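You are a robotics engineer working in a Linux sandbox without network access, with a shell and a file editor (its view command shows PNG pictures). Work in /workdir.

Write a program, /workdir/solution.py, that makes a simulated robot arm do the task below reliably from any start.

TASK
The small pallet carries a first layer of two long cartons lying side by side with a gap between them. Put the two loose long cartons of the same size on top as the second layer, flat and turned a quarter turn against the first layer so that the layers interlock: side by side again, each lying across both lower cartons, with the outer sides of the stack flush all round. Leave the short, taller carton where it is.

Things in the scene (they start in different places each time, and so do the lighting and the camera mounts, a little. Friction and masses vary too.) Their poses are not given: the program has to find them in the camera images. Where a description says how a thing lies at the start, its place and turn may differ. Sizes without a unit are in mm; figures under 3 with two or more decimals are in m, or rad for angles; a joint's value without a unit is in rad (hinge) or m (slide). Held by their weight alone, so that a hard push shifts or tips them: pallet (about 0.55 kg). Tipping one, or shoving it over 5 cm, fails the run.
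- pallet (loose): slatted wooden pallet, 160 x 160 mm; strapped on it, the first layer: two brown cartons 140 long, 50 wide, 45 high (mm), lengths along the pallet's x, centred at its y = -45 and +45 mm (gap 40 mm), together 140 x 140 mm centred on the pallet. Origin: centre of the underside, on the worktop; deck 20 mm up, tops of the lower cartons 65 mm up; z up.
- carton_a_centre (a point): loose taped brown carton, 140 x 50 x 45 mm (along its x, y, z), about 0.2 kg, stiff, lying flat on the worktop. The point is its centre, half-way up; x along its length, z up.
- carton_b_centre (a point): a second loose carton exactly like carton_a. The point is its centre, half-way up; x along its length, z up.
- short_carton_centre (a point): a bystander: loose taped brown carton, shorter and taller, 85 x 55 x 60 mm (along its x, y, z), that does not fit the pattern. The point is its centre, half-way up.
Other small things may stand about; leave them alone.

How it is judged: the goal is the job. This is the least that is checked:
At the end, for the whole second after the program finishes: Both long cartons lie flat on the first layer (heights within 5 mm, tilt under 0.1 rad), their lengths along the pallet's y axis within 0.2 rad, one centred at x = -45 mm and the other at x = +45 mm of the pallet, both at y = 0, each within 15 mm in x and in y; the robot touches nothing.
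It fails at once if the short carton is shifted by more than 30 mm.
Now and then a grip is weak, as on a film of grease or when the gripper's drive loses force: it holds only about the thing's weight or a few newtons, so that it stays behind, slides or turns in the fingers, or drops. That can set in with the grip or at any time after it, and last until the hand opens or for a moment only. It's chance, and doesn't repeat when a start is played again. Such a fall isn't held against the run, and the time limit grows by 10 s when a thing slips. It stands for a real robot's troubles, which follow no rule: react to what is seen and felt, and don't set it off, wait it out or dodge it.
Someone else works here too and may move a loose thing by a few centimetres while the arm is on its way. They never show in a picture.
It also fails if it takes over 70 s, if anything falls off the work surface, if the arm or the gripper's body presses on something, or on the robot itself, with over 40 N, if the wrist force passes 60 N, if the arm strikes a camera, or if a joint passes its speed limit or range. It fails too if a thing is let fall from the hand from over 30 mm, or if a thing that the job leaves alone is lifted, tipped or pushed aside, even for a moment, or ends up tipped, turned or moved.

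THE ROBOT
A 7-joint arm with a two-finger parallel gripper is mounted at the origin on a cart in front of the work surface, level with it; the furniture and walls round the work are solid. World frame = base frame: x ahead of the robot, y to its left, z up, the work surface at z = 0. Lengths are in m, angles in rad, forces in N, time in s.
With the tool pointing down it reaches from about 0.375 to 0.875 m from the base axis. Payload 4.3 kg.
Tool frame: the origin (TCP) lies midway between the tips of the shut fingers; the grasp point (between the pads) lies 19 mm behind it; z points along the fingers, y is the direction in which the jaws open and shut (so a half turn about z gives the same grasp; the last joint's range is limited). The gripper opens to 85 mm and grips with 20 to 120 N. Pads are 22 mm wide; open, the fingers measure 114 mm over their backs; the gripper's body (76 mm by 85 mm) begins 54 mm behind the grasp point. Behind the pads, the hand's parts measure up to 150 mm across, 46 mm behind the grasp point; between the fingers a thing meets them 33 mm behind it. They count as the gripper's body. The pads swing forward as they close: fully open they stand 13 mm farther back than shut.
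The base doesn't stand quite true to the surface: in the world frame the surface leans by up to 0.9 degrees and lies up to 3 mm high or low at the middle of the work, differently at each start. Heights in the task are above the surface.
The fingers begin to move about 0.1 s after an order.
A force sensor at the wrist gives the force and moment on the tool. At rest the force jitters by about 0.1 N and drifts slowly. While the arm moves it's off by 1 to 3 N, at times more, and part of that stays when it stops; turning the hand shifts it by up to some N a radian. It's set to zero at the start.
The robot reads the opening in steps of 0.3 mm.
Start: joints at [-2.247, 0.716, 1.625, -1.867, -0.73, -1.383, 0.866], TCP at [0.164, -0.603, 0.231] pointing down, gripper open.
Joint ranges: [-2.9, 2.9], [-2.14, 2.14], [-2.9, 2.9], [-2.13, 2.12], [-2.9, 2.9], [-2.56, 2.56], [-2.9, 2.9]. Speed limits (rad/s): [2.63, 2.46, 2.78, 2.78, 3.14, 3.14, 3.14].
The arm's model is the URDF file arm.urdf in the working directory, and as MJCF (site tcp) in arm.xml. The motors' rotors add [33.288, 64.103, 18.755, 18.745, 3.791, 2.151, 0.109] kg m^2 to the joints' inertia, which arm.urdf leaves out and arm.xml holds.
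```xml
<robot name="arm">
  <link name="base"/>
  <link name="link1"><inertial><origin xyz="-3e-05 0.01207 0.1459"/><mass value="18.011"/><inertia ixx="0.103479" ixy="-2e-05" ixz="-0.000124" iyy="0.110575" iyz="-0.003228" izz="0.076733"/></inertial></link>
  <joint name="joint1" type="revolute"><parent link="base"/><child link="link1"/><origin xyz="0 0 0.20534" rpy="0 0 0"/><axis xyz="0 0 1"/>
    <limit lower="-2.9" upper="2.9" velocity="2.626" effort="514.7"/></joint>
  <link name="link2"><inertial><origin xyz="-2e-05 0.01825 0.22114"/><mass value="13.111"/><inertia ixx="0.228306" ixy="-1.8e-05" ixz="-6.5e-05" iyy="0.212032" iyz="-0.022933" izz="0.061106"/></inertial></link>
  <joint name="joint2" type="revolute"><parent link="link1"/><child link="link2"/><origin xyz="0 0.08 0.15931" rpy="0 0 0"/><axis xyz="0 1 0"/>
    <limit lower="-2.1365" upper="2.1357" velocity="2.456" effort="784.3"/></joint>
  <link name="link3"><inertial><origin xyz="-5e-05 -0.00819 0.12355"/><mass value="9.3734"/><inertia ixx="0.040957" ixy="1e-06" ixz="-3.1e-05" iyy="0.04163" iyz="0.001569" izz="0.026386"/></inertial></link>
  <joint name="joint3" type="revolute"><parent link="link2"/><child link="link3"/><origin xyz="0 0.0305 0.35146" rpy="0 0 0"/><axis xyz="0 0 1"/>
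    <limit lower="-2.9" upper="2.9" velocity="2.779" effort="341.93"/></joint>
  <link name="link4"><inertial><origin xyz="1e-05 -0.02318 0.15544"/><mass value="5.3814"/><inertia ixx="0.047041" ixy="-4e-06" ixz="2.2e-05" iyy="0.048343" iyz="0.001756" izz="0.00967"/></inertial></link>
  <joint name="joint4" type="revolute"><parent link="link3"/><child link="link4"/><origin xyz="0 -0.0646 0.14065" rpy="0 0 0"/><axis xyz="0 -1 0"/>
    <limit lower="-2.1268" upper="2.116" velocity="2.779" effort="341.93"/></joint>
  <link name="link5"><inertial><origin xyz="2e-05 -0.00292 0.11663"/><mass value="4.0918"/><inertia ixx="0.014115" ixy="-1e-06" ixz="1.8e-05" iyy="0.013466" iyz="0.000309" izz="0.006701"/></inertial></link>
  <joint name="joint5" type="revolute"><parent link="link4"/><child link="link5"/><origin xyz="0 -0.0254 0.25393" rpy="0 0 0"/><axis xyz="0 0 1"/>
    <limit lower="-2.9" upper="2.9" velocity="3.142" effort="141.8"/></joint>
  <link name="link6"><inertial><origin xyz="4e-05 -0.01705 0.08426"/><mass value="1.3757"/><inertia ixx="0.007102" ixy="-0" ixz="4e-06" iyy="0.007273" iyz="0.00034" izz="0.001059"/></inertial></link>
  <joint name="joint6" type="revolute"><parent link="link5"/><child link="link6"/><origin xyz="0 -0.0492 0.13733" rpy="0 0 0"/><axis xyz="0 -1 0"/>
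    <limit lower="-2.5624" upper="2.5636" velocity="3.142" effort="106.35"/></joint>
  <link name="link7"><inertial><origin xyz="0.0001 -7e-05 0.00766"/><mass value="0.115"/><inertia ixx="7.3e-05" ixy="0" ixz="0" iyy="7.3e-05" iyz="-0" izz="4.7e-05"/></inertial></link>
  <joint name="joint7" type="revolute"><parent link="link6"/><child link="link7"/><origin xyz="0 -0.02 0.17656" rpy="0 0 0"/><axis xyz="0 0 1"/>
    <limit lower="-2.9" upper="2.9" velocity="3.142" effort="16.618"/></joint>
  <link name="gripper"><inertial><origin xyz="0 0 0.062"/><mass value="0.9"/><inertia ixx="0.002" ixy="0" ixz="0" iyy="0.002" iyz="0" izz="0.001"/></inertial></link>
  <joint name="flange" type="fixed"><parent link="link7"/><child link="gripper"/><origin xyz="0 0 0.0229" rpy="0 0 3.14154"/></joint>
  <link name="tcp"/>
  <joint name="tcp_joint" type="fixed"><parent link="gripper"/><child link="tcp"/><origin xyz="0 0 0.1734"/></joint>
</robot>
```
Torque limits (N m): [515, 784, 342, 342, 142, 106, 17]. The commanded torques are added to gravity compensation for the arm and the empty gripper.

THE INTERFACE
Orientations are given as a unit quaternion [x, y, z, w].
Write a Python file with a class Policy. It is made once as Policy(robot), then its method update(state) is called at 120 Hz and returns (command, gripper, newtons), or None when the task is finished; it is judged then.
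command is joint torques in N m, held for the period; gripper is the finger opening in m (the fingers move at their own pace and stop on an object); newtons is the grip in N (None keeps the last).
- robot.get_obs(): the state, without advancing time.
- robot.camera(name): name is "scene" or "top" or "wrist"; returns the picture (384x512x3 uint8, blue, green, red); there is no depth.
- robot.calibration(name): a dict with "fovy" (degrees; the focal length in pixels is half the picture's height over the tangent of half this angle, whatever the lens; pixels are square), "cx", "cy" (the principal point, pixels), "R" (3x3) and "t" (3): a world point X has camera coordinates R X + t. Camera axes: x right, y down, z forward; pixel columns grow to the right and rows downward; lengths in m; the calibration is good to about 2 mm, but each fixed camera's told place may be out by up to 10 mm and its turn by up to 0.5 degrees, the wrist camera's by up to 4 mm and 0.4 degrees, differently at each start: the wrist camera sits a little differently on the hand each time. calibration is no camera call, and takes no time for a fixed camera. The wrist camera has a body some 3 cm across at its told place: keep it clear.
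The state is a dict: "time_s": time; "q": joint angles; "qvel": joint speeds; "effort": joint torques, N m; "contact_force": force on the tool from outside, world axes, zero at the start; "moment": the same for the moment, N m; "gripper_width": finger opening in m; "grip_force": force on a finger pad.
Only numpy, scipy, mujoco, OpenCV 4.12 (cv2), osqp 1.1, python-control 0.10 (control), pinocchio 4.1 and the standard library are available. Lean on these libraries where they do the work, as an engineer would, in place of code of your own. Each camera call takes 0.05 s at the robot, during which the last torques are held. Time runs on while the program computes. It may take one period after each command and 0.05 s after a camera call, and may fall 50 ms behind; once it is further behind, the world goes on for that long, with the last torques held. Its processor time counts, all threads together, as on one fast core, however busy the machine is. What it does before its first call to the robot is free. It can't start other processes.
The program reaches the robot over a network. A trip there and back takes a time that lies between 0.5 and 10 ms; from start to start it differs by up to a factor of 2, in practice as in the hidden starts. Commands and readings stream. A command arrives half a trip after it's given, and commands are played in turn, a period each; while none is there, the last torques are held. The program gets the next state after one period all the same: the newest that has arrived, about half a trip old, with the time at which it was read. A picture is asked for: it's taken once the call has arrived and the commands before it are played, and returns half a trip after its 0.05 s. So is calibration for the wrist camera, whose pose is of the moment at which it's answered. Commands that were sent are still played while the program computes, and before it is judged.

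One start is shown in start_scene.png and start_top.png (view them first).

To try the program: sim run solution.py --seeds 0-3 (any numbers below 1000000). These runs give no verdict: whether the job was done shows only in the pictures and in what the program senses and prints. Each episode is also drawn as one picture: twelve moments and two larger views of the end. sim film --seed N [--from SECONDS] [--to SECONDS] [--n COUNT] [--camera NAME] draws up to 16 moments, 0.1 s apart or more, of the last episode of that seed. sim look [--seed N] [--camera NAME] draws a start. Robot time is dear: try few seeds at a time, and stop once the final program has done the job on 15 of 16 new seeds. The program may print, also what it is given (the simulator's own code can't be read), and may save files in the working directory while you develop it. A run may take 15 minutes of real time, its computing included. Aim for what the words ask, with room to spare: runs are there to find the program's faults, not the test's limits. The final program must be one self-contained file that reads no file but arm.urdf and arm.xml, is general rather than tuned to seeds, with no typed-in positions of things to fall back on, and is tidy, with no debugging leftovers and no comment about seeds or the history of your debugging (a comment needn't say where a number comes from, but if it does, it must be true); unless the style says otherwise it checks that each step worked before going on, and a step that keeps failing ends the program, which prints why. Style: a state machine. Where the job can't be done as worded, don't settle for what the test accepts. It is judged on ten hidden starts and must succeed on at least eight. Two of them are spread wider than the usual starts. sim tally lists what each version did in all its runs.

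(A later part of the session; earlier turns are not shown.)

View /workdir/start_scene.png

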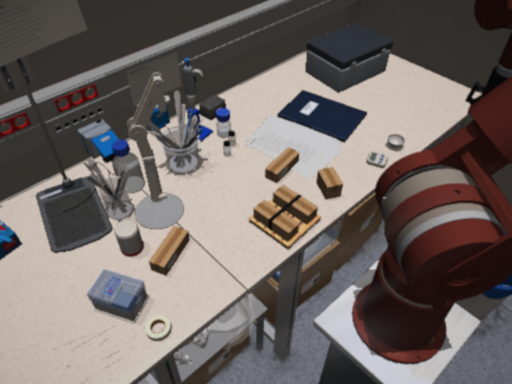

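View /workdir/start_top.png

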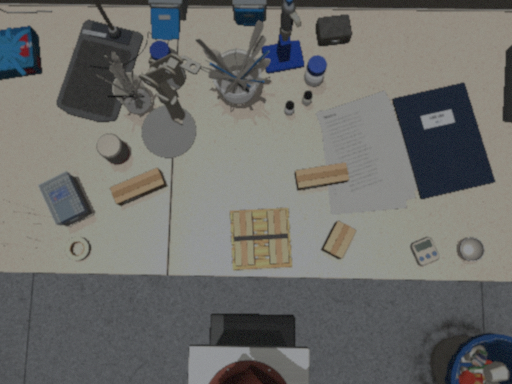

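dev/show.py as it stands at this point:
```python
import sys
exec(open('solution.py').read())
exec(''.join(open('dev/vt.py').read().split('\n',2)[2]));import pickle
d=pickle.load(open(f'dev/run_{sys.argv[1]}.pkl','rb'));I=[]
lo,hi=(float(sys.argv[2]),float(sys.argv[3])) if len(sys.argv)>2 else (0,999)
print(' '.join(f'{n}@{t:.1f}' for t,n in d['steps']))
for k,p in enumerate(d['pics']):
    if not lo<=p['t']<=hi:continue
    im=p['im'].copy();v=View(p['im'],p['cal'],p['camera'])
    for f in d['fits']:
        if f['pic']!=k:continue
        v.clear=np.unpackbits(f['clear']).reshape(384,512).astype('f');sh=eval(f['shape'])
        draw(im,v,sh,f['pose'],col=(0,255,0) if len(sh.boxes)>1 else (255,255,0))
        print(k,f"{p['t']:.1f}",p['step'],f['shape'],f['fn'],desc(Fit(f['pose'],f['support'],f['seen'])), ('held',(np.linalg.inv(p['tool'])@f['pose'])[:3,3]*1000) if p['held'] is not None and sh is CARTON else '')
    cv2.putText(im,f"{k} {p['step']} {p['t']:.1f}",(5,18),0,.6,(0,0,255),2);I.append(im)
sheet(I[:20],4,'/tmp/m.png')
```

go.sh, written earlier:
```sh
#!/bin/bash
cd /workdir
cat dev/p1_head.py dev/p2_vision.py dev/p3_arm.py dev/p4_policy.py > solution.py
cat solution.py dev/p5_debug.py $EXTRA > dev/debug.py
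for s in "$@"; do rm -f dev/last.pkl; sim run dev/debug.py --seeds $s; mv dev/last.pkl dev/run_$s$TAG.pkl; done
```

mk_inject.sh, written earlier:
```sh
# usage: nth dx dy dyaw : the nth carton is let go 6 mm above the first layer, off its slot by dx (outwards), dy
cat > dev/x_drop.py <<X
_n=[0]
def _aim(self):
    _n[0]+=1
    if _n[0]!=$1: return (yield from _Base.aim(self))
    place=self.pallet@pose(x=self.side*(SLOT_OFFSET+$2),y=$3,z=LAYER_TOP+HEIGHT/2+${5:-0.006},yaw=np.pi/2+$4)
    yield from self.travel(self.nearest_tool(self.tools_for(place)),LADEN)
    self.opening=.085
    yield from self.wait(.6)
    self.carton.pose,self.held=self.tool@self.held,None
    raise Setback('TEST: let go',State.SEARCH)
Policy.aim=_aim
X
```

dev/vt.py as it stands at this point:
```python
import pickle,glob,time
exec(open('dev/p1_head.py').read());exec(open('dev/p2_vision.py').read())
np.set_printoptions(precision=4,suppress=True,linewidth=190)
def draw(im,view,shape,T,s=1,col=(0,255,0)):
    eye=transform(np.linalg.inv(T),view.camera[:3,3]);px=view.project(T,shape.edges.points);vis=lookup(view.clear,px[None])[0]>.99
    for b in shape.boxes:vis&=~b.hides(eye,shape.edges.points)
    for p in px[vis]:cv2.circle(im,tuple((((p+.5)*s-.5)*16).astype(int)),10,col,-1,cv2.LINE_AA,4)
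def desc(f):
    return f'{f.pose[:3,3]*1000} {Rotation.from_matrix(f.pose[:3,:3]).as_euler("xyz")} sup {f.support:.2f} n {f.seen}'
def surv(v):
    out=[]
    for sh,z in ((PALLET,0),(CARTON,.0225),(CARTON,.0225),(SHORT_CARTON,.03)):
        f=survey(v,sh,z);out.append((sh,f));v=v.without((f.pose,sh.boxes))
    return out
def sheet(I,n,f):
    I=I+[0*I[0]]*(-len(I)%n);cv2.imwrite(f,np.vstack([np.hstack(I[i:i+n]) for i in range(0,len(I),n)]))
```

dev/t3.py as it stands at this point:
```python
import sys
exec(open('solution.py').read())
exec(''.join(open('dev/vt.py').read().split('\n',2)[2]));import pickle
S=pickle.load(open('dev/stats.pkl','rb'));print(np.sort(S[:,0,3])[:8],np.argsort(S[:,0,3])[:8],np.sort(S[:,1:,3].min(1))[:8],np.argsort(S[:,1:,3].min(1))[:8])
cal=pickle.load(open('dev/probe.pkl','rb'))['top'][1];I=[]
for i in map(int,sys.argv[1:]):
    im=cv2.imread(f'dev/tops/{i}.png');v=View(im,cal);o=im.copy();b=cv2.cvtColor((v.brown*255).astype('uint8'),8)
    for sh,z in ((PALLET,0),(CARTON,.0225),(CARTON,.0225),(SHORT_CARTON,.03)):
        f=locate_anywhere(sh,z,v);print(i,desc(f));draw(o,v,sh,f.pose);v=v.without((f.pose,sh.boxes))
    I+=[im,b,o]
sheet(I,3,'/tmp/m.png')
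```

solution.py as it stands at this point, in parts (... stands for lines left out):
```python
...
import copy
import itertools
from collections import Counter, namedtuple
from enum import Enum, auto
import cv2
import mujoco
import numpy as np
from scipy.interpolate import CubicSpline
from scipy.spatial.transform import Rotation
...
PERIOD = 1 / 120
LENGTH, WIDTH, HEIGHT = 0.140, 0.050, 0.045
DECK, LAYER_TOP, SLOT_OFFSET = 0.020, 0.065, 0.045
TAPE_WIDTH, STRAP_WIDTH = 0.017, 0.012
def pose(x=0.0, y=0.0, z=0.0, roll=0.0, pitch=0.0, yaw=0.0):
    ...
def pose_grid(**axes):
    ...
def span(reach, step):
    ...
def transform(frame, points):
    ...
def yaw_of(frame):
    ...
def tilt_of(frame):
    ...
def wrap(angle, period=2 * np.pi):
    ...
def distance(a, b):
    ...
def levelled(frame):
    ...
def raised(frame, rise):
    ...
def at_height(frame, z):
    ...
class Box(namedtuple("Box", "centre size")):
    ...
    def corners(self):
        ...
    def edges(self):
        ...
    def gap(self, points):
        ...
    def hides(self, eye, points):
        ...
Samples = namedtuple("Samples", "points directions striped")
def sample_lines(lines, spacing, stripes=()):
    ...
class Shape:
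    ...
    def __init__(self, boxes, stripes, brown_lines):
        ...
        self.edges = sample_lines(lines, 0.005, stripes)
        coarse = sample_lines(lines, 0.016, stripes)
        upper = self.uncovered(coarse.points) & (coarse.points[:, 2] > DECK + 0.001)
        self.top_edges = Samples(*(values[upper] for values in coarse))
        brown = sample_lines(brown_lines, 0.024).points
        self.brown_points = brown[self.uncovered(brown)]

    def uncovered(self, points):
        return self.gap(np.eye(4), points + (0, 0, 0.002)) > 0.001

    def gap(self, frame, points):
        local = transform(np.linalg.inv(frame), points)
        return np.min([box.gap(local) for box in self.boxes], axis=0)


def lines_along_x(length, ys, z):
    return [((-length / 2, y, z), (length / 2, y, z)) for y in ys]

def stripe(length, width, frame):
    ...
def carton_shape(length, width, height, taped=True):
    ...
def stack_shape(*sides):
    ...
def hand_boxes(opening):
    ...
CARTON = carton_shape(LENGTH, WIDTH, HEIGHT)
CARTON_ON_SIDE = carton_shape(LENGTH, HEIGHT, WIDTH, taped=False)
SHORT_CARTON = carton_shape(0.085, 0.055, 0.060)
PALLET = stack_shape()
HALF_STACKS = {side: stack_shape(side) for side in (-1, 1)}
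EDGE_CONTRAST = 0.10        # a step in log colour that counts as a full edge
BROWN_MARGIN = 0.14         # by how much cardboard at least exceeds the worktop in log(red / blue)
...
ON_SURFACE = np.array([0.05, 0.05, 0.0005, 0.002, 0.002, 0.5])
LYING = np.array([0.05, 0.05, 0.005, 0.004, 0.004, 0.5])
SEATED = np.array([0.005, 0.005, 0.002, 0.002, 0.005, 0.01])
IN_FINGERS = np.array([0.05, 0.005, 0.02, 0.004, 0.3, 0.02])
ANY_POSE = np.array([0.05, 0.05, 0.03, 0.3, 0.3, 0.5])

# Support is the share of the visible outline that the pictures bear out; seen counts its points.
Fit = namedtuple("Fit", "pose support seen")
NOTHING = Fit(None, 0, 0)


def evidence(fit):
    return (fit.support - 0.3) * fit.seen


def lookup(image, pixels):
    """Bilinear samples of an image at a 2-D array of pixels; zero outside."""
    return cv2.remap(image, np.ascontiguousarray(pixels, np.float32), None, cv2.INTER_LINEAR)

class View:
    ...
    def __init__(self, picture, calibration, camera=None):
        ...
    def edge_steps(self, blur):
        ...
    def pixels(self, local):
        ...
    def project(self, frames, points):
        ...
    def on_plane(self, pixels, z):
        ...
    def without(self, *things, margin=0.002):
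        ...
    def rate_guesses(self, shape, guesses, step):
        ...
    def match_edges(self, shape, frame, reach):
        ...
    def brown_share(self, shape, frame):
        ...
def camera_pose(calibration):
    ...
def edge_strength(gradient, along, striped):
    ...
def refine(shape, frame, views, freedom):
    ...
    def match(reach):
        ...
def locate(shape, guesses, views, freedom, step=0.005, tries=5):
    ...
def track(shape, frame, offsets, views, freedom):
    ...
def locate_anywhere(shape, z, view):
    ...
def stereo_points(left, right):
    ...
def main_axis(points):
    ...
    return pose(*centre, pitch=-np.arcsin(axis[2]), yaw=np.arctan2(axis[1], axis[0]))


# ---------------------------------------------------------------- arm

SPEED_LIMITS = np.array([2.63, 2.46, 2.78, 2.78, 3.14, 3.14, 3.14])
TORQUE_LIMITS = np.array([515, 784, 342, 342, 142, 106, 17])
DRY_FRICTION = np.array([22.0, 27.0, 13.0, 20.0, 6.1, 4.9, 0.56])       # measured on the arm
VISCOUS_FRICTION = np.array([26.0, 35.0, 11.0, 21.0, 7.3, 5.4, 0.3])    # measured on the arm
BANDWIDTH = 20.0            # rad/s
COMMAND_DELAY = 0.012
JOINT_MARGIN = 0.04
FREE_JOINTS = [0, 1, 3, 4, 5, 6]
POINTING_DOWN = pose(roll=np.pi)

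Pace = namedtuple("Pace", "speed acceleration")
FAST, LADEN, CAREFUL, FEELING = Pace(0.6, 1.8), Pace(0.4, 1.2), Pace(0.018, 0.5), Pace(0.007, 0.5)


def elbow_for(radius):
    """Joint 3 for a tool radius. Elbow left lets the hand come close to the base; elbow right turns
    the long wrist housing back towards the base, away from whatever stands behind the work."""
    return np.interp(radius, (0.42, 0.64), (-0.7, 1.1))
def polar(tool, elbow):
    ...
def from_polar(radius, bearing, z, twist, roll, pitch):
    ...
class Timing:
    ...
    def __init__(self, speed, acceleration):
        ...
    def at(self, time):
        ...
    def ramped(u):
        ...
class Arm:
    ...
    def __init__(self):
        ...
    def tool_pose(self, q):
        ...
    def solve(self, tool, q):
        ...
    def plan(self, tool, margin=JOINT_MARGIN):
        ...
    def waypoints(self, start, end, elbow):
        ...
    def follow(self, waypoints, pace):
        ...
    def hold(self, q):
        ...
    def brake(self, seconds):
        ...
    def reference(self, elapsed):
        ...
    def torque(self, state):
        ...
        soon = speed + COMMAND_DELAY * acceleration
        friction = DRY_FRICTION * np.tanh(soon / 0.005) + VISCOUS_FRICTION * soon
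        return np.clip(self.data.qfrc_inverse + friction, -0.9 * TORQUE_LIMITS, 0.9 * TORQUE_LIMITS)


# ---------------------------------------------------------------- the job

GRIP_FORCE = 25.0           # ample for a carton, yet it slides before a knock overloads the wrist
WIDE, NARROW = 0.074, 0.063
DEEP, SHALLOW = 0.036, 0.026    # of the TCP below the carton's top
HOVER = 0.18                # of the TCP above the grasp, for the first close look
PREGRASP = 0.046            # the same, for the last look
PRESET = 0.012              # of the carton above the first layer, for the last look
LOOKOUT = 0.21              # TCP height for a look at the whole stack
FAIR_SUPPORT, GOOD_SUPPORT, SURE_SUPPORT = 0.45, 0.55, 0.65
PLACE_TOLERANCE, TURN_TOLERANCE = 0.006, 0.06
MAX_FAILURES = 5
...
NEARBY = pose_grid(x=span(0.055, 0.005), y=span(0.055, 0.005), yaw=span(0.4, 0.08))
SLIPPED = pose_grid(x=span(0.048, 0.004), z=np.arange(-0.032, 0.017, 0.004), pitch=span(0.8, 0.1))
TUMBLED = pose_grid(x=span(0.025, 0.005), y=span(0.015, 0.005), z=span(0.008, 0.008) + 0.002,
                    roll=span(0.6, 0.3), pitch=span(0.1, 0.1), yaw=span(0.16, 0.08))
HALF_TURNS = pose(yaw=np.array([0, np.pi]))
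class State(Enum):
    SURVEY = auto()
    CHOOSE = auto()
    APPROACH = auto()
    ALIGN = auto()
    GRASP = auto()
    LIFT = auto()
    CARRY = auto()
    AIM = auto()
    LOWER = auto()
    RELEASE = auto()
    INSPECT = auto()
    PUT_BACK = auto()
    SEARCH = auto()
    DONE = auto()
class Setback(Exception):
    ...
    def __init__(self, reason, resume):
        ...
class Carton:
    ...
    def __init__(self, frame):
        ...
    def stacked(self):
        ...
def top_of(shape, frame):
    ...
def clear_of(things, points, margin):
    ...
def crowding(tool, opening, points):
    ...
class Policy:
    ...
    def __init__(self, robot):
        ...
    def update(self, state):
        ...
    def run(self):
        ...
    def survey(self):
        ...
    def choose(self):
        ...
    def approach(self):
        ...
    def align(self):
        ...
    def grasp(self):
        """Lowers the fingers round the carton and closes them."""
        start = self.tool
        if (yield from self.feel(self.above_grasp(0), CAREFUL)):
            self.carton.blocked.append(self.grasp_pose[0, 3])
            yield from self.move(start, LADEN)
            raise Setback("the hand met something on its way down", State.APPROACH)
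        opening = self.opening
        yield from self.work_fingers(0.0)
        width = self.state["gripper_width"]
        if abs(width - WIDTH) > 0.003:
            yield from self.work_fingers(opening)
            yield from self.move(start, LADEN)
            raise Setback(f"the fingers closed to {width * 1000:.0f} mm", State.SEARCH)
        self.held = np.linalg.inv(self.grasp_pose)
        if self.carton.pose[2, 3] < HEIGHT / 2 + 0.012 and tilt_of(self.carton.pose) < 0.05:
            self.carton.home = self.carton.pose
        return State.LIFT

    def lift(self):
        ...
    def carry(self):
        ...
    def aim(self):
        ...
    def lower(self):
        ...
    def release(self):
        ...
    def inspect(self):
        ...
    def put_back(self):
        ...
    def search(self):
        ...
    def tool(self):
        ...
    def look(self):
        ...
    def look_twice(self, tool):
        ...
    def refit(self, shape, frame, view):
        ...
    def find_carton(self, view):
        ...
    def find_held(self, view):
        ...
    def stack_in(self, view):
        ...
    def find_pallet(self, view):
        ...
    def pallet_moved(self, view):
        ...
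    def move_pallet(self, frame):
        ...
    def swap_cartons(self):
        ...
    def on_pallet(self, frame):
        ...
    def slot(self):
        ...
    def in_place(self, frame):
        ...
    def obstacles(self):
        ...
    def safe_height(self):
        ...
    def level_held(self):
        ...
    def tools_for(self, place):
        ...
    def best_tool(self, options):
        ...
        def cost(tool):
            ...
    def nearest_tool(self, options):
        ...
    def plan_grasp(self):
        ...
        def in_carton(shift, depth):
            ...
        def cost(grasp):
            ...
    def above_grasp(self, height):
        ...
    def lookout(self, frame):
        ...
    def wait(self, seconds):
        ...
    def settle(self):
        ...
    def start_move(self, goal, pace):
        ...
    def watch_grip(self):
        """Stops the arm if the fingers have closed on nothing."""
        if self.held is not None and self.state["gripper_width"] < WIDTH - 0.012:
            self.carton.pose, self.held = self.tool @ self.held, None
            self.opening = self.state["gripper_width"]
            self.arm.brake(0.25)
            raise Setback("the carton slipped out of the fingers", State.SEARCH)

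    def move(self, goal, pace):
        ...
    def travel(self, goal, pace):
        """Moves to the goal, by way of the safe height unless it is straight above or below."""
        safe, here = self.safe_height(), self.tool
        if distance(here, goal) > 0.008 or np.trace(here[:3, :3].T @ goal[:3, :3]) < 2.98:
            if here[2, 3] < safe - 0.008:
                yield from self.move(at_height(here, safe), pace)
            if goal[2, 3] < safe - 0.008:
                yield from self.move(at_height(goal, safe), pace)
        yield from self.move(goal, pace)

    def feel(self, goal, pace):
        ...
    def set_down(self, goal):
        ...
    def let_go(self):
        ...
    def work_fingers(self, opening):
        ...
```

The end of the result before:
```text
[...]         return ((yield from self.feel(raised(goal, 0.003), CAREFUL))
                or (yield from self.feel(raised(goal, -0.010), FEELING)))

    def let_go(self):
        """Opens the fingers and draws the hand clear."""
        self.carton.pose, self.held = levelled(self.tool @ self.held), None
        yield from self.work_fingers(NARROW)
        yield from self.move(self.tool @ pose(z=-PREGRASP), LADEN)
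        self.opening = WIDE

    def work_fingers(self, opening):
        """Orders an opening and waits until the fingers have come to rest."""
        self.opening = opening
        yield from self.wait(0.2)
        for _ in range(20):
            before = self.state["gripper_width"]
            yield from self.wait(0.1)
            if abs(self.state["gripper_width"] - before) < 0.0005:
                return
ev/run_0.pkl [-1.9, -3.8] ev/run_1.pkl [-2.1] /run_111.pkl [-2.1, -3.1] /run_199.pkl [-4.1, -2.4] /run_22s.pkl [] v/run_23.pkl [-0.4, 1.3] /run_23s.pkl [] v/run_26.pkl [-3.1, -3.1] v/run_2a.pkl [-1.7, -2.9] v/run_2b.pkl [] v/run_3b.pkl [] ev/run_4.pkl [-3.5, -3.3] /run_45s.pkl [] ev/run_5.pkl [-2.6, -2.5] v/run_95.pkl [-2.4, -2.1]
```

```bash
cd /workdir; python - <<'E'
s=open('dev/p4_policy.py').read()
s=s.replace("< WIDTH - 0.012:","< WIDTH - 0.005:").replace("self.arm.brake(0.25)","self.arm.brake(0.15)")
s=s.replace('''                yield from self.move(at_height(goal, safe), pace)
        yield from self.move(goal, pace)
''','''                yield from self.move(at_height(goal, safe), pace)
        lowering_load = self.held is not None and goal[2, 3] < safe - 0.008
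        yield from self.move(goal, LOWERING if lowering_load else pace)
''')
s=s.replace("# ample for a carton, yet it slides before a knock overloads the wrist","# ample; the pads swing forward as they tighten and press the carton down")
s=s.replace("WIDE, NARROW = 0.074, 0.063\n","WIDE, NARROW = 0.074, 0.063     # finger openings\n")
s=s.replace('''        if abs(width - WIDTH) > 0.003:''','''        if abs(width - WIDTH) > 0.003:''')
open('dev/p4_policy.py','w').write(s)
s=open('dev/p3_arm.py').read()
s=s.replace("FAST, LADEN, CAREFUL, FEELING = Pace(0.6, 1.8), Pace(0.4, 1.2), Pace(0.018, 0.5), Pace(0.007, 0.5)","FAST, LADEN, LOWERING = Pace(0.6, 1.8), Pace(0.4, 1.2), Pace(0.08, 0.6)\nCAREFUL, FEELING = Pace(0.018, 0.5), Pace(0.007, 0.5)       # slow enough to stop at a touch")
s=s.replace("0.56])       # measured on the arm","0.56])").replace("0.3])    # measured on the arm","0.3])")
open('dev/p3_arm.py','w').write(s)
s=open('dev/p1_head.py').read()
s=s.replace('''    def uncovered(self, points):
''','''    def uncovered(self, points):
        """Which surface points, in the shape's frame, have nothing of it right above them."""
''').replace('''    def gap(self, frame, points):
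''','''    def gap(self, frame, points):
        """Signed distance of world points from the shape at the given pose."""
''')
open('dev/p1_head.py','w').write(s)
s=open('dev/p2_vision.py').read()
s=s.replace('''def evidence(fit):
''','''def evidence(fit):
    """Ranks fits so that one which hides most of its outline does not win on the few points left."""
''')
open('dev/p2_vision.py','w').write(s)
E
dev/go.sh; sim run solution.py --seeds 1000-1003
cat > dev/ends.py <<'E'
import sys,glob,cv2,numpy as np,os
I=[]
for s in sys.argv[1:]:
    im=cv2.imread(max(glob.glob(f'pics/film_*_{s}.png'),key=os.path.getmtime))[675:];im=cv2.resize(im,None,fx=.8,fy=.8,interpolation=cv2.INTER_AREA);cv2.putText(im,s,(10,45),0,.9,(0,0,255),2);I.append(im)
I+=[0*I[0]]*(len(I)%2);cv2.imwrite('/tmp/m.png',np.vstack([np.hstack(I[i:i+2]) for i in range(0,len(I),2)]))
E
python dev/ends.py 1000 1001 1002 1003
```

View /tmp/m.png

```text
seed 1000: ran (32.69 s, 1.09 s of it while the program computed)
  peaks (forces smoothed over 0.04 s; joint_speed as a share of its limit): {'wrist_N': 31.37, 'joint_speed': 0.65}; upsets: ['carton_a was moved 30 mm at 3.6 s']
  printed:
    31.4 s: done, the cartons are seen at x = [ 46.2 -46.5], y = [-0.4 -0.5], z = [83.9 84.5] mm of the pallet
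seed 1001: ran (31.12 s, 1.11 s of it while the program computed)
  peaks (forces smoothed over 0.04 s; joint_speed as a share of its limit): {'wrist_N': 22.59, 'joint_speed': 0.65}; upsets: ['carton_a was moved 31 mm at 16.4 s']
  printed:
    29.8 s: done, the cartons are seen at x = [ 46.2 -45. ], y = [ 1.  -0.1], z = [83.8 83.3] mm of the pallet
seed 1002: ran (31.85 s, 1.13 s of it while the program computed)
  peaks (forces smoothed over 0.04 s; joint_speed as a share of its limit): {'wrist_N': 20.67, 'joint_speed': 0.64}
  printed:
    30.6 s: done, the cartons are seen at x = [ 45.7 -46.2], y = [ 0.5 -0.1], z = [83.  85.1] mm of the pallet
seed 1003: ran (29.49 s, 1.2 s of it while the program computed)
  peaks (forces smoothed over 0.04 s; joint_speed as a share of its limit): {'wrist_N': 17.31, 'joint_speed': 0.64}; upsets: ['carton_a was moved 34 mm at 1.3 s']
  printed:
    28.2 s: done, the cartons are seen at x = [-45.2  44.2], y = [-2.3  0.6], z = [84.4 87.1] mm of the pallet
seed 1000 drawn, picture: /workdir/pics/film_25_1000.png
seed 1001 drawn, picture: /workdir/pics/film_25_1001.png
seed 1002 drawn, picture: /workdir/pics/film_25_1002.png
seed 1003 drawn, picture: /workdir/pics/film_25_1003.png
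4 run
```

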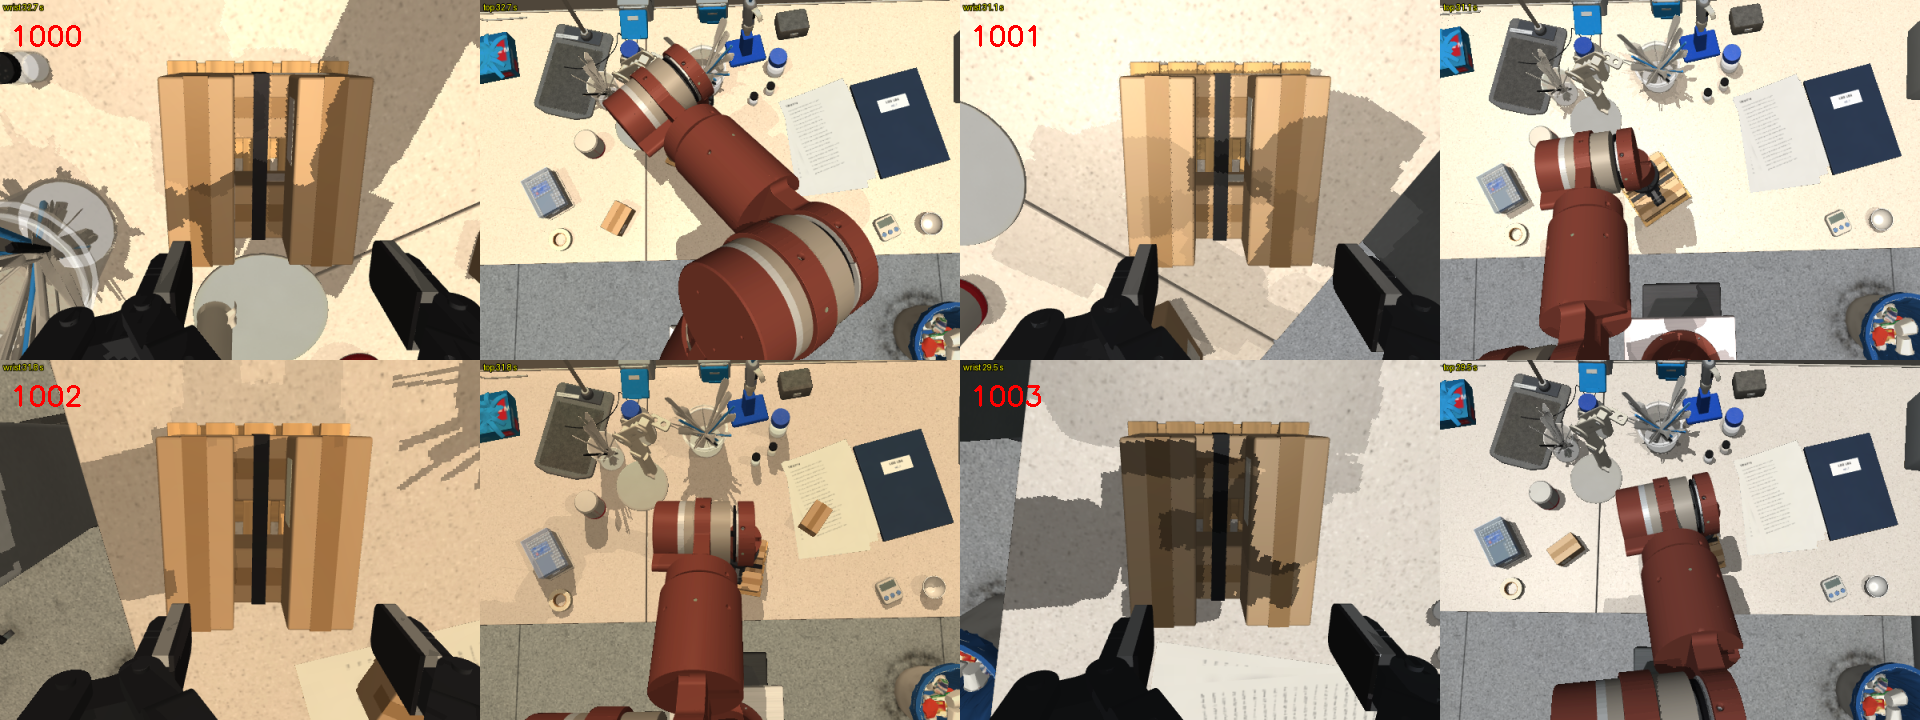

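```bash
cd /workdir; sim run solution.py --seeds 1; sh dev/mk_inject.sh 2 -0.03 0.0 1.2 0.05;  EXTRA=dev/x_drop.py TAG=c dev/go.sh 7; python dev/show.py 7c 22 50
```

View /tmp/m.png

```text
seed 1: ran (30.62 s, 1.07 s of it while the program computed)
  peaks (forces smoothed over 0.04 s; joint_speed as a share of its limit): {'wrist_N': 25.95, 'joint_speed': 0.65}
  printed:
    29.3 s: done, the cartons are seen at x = [-44.7  44.4], y = [-0.3  0.8], z = [87.2 86.6] mm of the pallet
seed 1 drawn, picture: /workdir/pics/film_26_1.png
1 run
seed 7: ran (30.82 s, 1.31 s of it while the program computed)
  peaks (forces smoothed over 0.04 s; joint_speed as a share of its limit): {'wrist_N': 23.19, 'joint_speed': 0.64}
  printed:
    25.9 s, AIM: TEST: let go
    29.3 s, ALIGN: the point [0.698 0.016 0.16 ] is out of reach
    Giving up: the point [0.698 0.016 0.16 ] is out of reach
    final [-107.119   -3.27    59.338] -1.413
    final [42.611 -0.43  88.458] -0.0
seed 7 drawn, picture: /workdir/pics/film_27_7.png
1 run
survey@0.0 choose@0.0 approach@0.5 align@2.3 grasp@3.6 lift@6.9 carry@7.7 aim@9.5 lower@10.2 release@11.9 inspect@12.9 choose@14.0 approach@14.1 align@16.4 grasp@17.6 lift@20.9 carry@21.8 aim@23.3 search@25.9 choose@27.4 approach@27.9 align@29.3
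12 23.3 carry CARTON refine [625.916   24.7011 158.1376] [ 0.0002  0.0016 -2.0063] sup 0.81 n 95 ('held', array([  0.1058,  -0.1251, -12.5611]))
12 23.3 carry CARTON locate [625.4127  23.5578 161.2386] [-0.0002 -0.063  -2.0051] sup 0.75 n 94 ('held', array([ -1.1363,  -0.0977, -15.6647]))
12 23.3 carry HALF_STACKS[1] track [583.3112  42.0909   0.031 ] [-0.0032  0.      2.7074] sup 0.80 n 336 
14 27.4 search PALLET track [584.8889  41.827    3.7115] [-0.0034 -0.0008  2.7037] sup 0.47 n 429 
14 27.4 search CARTON track [544.7144  60.1516  88.4893] [-0.0001 -0.0018  1.1364] sup 0.83 n 130 
14 27.4 search CARTON locate [682.1409  -0.681   61.3589] [-0.6505  0.463  -0.2738] sup 0.85 n 404 
14 27.4 search CARTON_ON_SIDE locate [661.8342  14.4162  65.962 ] [-0.0947  0.4239 -0.2637] sup 0.55 n 243 
14 27.4 search CARTON refine [682.1066  -2.907   60.1332] [ 0.      0.0002 -0.3342] sup 0.14 n 371 
16 29.3 approach CARTON track [681.7848  -0.1767  59.3816] [-0.651   0.4621 -0.2751] sup 0.82 n 205
```

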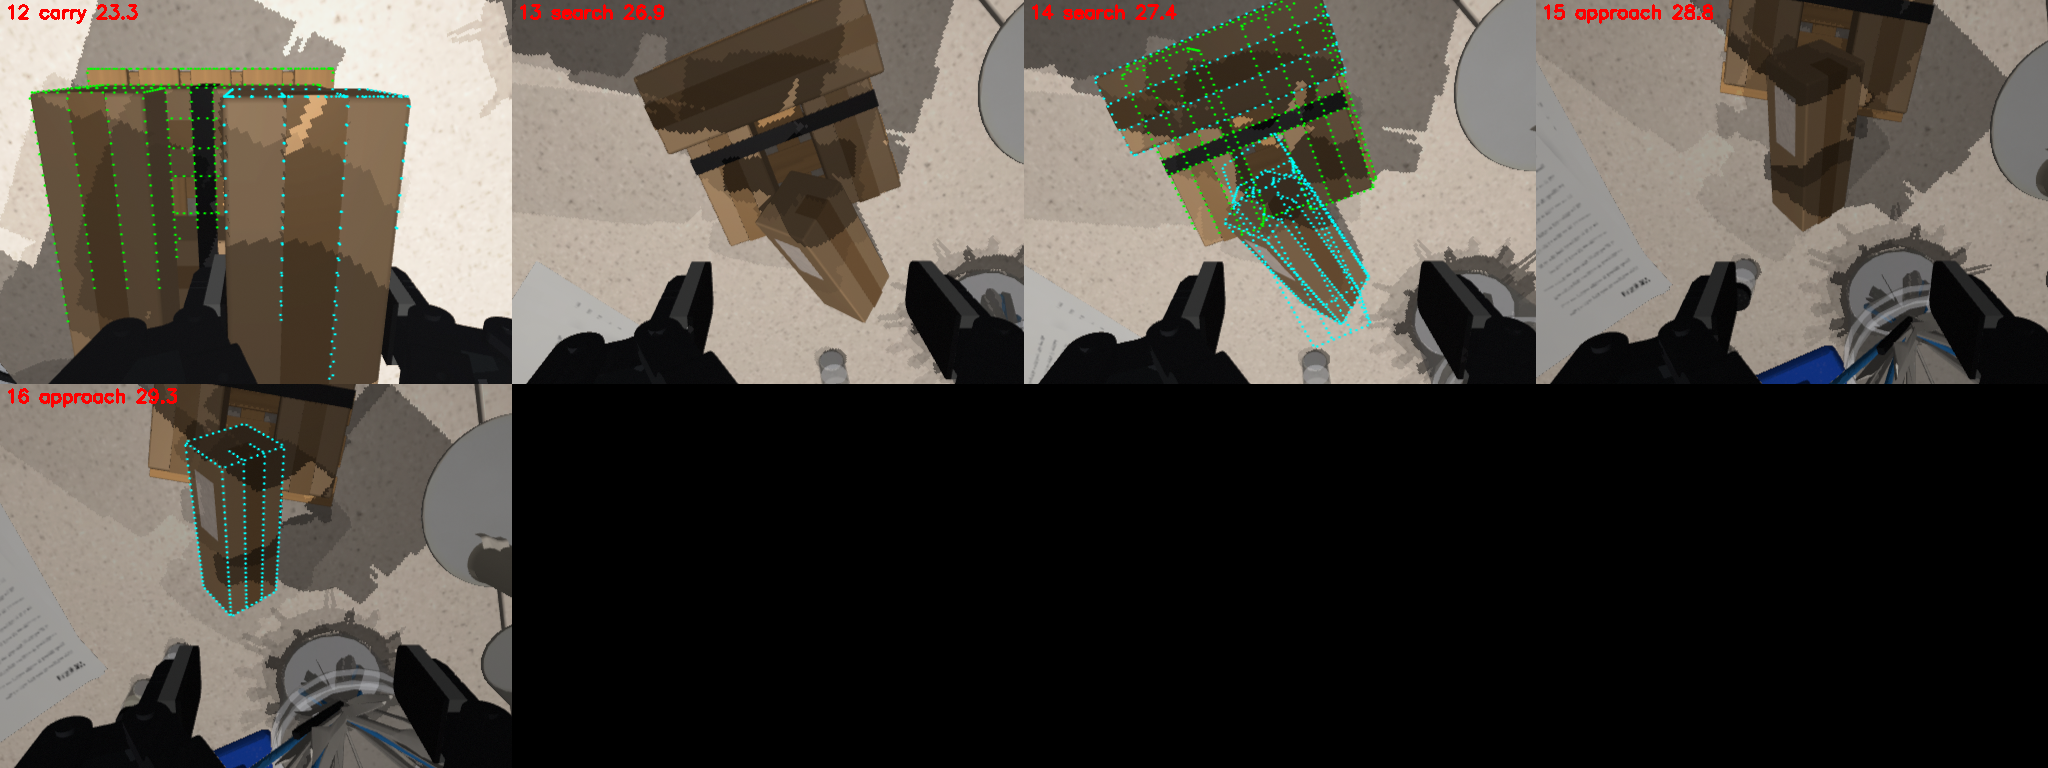

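```bash
cd /workdir; sim run solution.py --seeds 1004-1009; python dev/ends.py 1004 1005 1006 1007 1008 1009
```

View /tmp/m.png

```text
seed 1004: ran (30.32 s, 1.08 s of it while the program computed)
  peaks (forces smoothed over 0.04 s; joint_speed as a share of its limit): {'wrist_N': 28.61, 'joint_speed': 0.64}; upsets: ['carton_a was moved 32 mm at 16.3 s']
  printed:
    29.0 s: done, the cartons are seen at x = [-45.   44.4], y = [ 0.4 -0.3], z = [86.3 87.3] mm of the pallet
seed 1005: ran (31.17 s, 1.05 s of it while the program computed)
  peaks (forces smoothed over 0.04 s; joint_speed as a share of its limit): {'wrist_N': 24.97, 'joint_speed': 0.65}
  printed:
    29.9 s: done, the cartons are seen at x = [-44.5  44.4], y = [-1.2  1.5], z = [87.3 86.7] mm of the pallet
seed 1006: ran (32.04 s, 1.12 s of it while the program computed)
  peaks (forces smoothed over 0.04 s; joint_speed as a share of its limit): {'wrist_N': 25.58, 'joint_speed': 0.65}; upsets: ['carton_a was moved 27 mm at 1.6 s']
  printed:
    30.7 s: done, the cartons are seen at x = [-46.   46.5], y = [ 0.9 -0.5], z = [84.6 85.5] mm of the pallet
seed 1007: ran (30.73 s, 1.23 s of it while the program computed)
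  peaks (forces smoothed over 0.04 s; joint_speed as a share of its limit): {'wrist_N': 22.91, 'joint_speed': 0.59}; upsets: ['carton_a was moved 19 mm at 9.3 s']
  printed:
    29.4 s: done, the cartons are seen at x = [-45.6  44.9], y = [-0.1  0.6], z = [84.4 84.2] mm of the pallet
seed 1008: ran (30.54 s, 1.17 s of it while the program computed)
  peaks (forces smoothed over 0.04 s; joint_speed as a share of its limit): {'wrist_N': 32.07, 'joint_speed': 0.64}; upsets: ['carton_a was moved 19 mm at 1.5 s']
  printed:
    29.2 s: done, the cartons are seen at x = [-46.   44.5], y = [-0.2  0.4], z = [83.5 82.9] mm of the pallet
seed 1009: ran (32.0 s, 1.08 s of it while the program computed)
  peaks (forces smoothed over 0.04 s; joint_speed as a share of its limit): {'wrist_N': 27.8, 'joint_speed': 0.65}; upsets: ['carton_a was moved 32 mm at 1.7 s']
  printed:
    30.7 s: done, the cartons are seen at x = [ 45.4 -45. ], y = [ 0.3 -0. ], z = [85.7 84.2] mm of the pallet
seed 1004 drawn, picture: /workdir/pics/film_33_1004.png
seed 1005 drawn, picture: /workdir/pics/film_33_1005.png
seed 1006 drawn, picture: /workdir/pics/film_33_1006.png
seed 1007 drawn, picture: /workdir/pics/film_33_1007.png
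seed 1008 drawn, picture: /workdir/pics/film_33_1008.png
seed 1009 drawn, picture: /workdir/pics/film_33_1009.png
6 run
```

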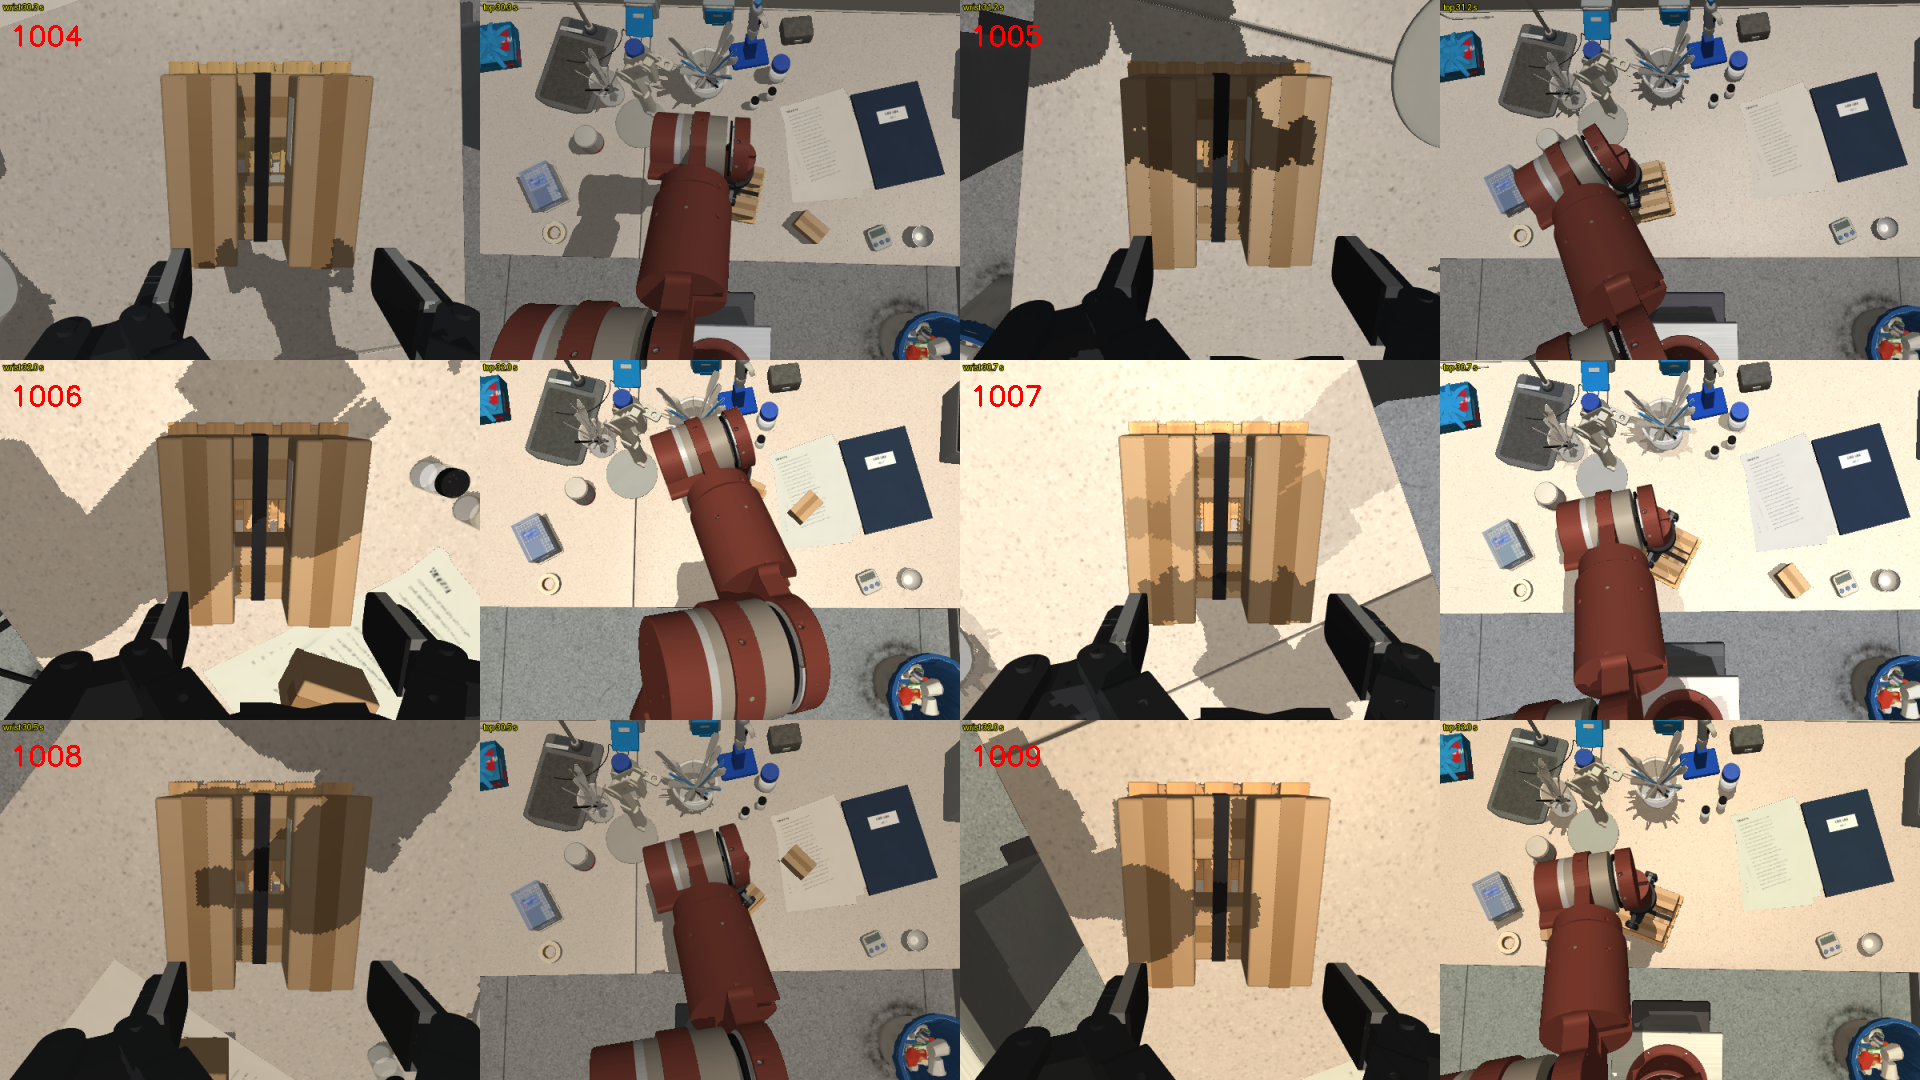

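```bash
cd /workdir; sim run solution.py --seeds 1010-1015; python dev/ends.py 1010 1011 1012 1013 1014 1015
```

View /tmp/m.png

```text
seed 1010: ran (29.98 s, 1.72 s of it while the program computed)
  peaks (forces smoothed over 0.04 s; joint_speed as a share of its limit): {'wrist_N': 25.99, 'joint_speed': 0.64}
  printed:
    28.7 s: done, the cartons are seen at x = [-45.4  44.4], y = [-1.2  1.1], z = [85.1 86.5] mm of the pallet
seed 1011: ran (30.63 s, 1.36 s of it while the program computed)
  peaks (forces smoothed over 0.04 s; joint_speed as a share of its limit): {'wrist_N': 22.48, 'joint_speed': 0.64}; upsets: ['carton_a was moved 32 mm at 1.5 s']
  printed:
    29.3 s: done, the cartons are seen at x = [ 45.1 -44.9], y = [ 0.1 -0.7], z = [87.5 83.8] mm of the pallet
seed 1012: ran (31.4 s, 1.32 s of it while the program computed)
  peaks (forces smoothed over 0.04 s; joint_speed as a share of its limit): {'wrist_N': 28.0, 'joint_speed': 0.65}
  printed:
    30.1 s: done, the cartons are seen at x = [ 45.3 -45.9], y = [ 0.5 -0.8], z = [85.8 86.9] mm of the pallet
seed 1013: ran (31.23 s, 1.5 s of it while the program computed)
  peaks (forces smoothed over 0.04 s; joint_speed as a share of its limit): {'wrist_N': 26.31, 'joint_speed': 0.65}; upsets: ['carton_a was moved 30 mm at 1.7 s']
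  printed:
    29.9 s: done, the cartons are seen at x = [-45.3  44.6], y = [0.3 0.7], z = [86.1 84.4] mm of the pallet
seed 1014: ran (31.97 s, 1.2 s of it while the program computed)
  peaks (forces smoothed over 0.04 s; joint_speed as a share of its limit): {'wrist_N': 28.44, 'joint_speed': 0.65}
  printed:
    30.7 s: done, the cartons are seen at x = [-46.2  44.1], y = [-0.4  0.7], z = [82.6 83.5] mm of the pallet
seed 1015: ran (58.08 s, 1.45 s of it while the program computed)
  peaks (forces smoothed over 0.04 s; joint_speed as a share of its limit): {'wrist_N': 23.85, 'joint_speed': 0.65}; upsets: ['carton_a was moved 29 mm at 21.7 s']
  printed:
    8.0 s, LIFT: the carton slid in the fingers
    27.9 s, INSPECT: a carton is not in its place
    56.8 s: done, the cartons are seen at x = [-46.   46.6], y = [0.5 0.9], z = [84.5 85.8] mm of the pallet
seed 1010 drawn, picture: /workdir/pics/film_39_1010.png
seed 1011 drawn, picture: /workdir/pics/film_39_1011.png
seed 1012 drawn, picture: /workdir/pics/film_39_1012.png
seed 1013 drawn, picture: /workdir/pics/film_39_1013.png
seed 1014 drawn, picture: /workdir/pics/film_39_1014.png
seed 1015 drawn, picture: /workdir/pics/film_39_1015.png
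6 run
```

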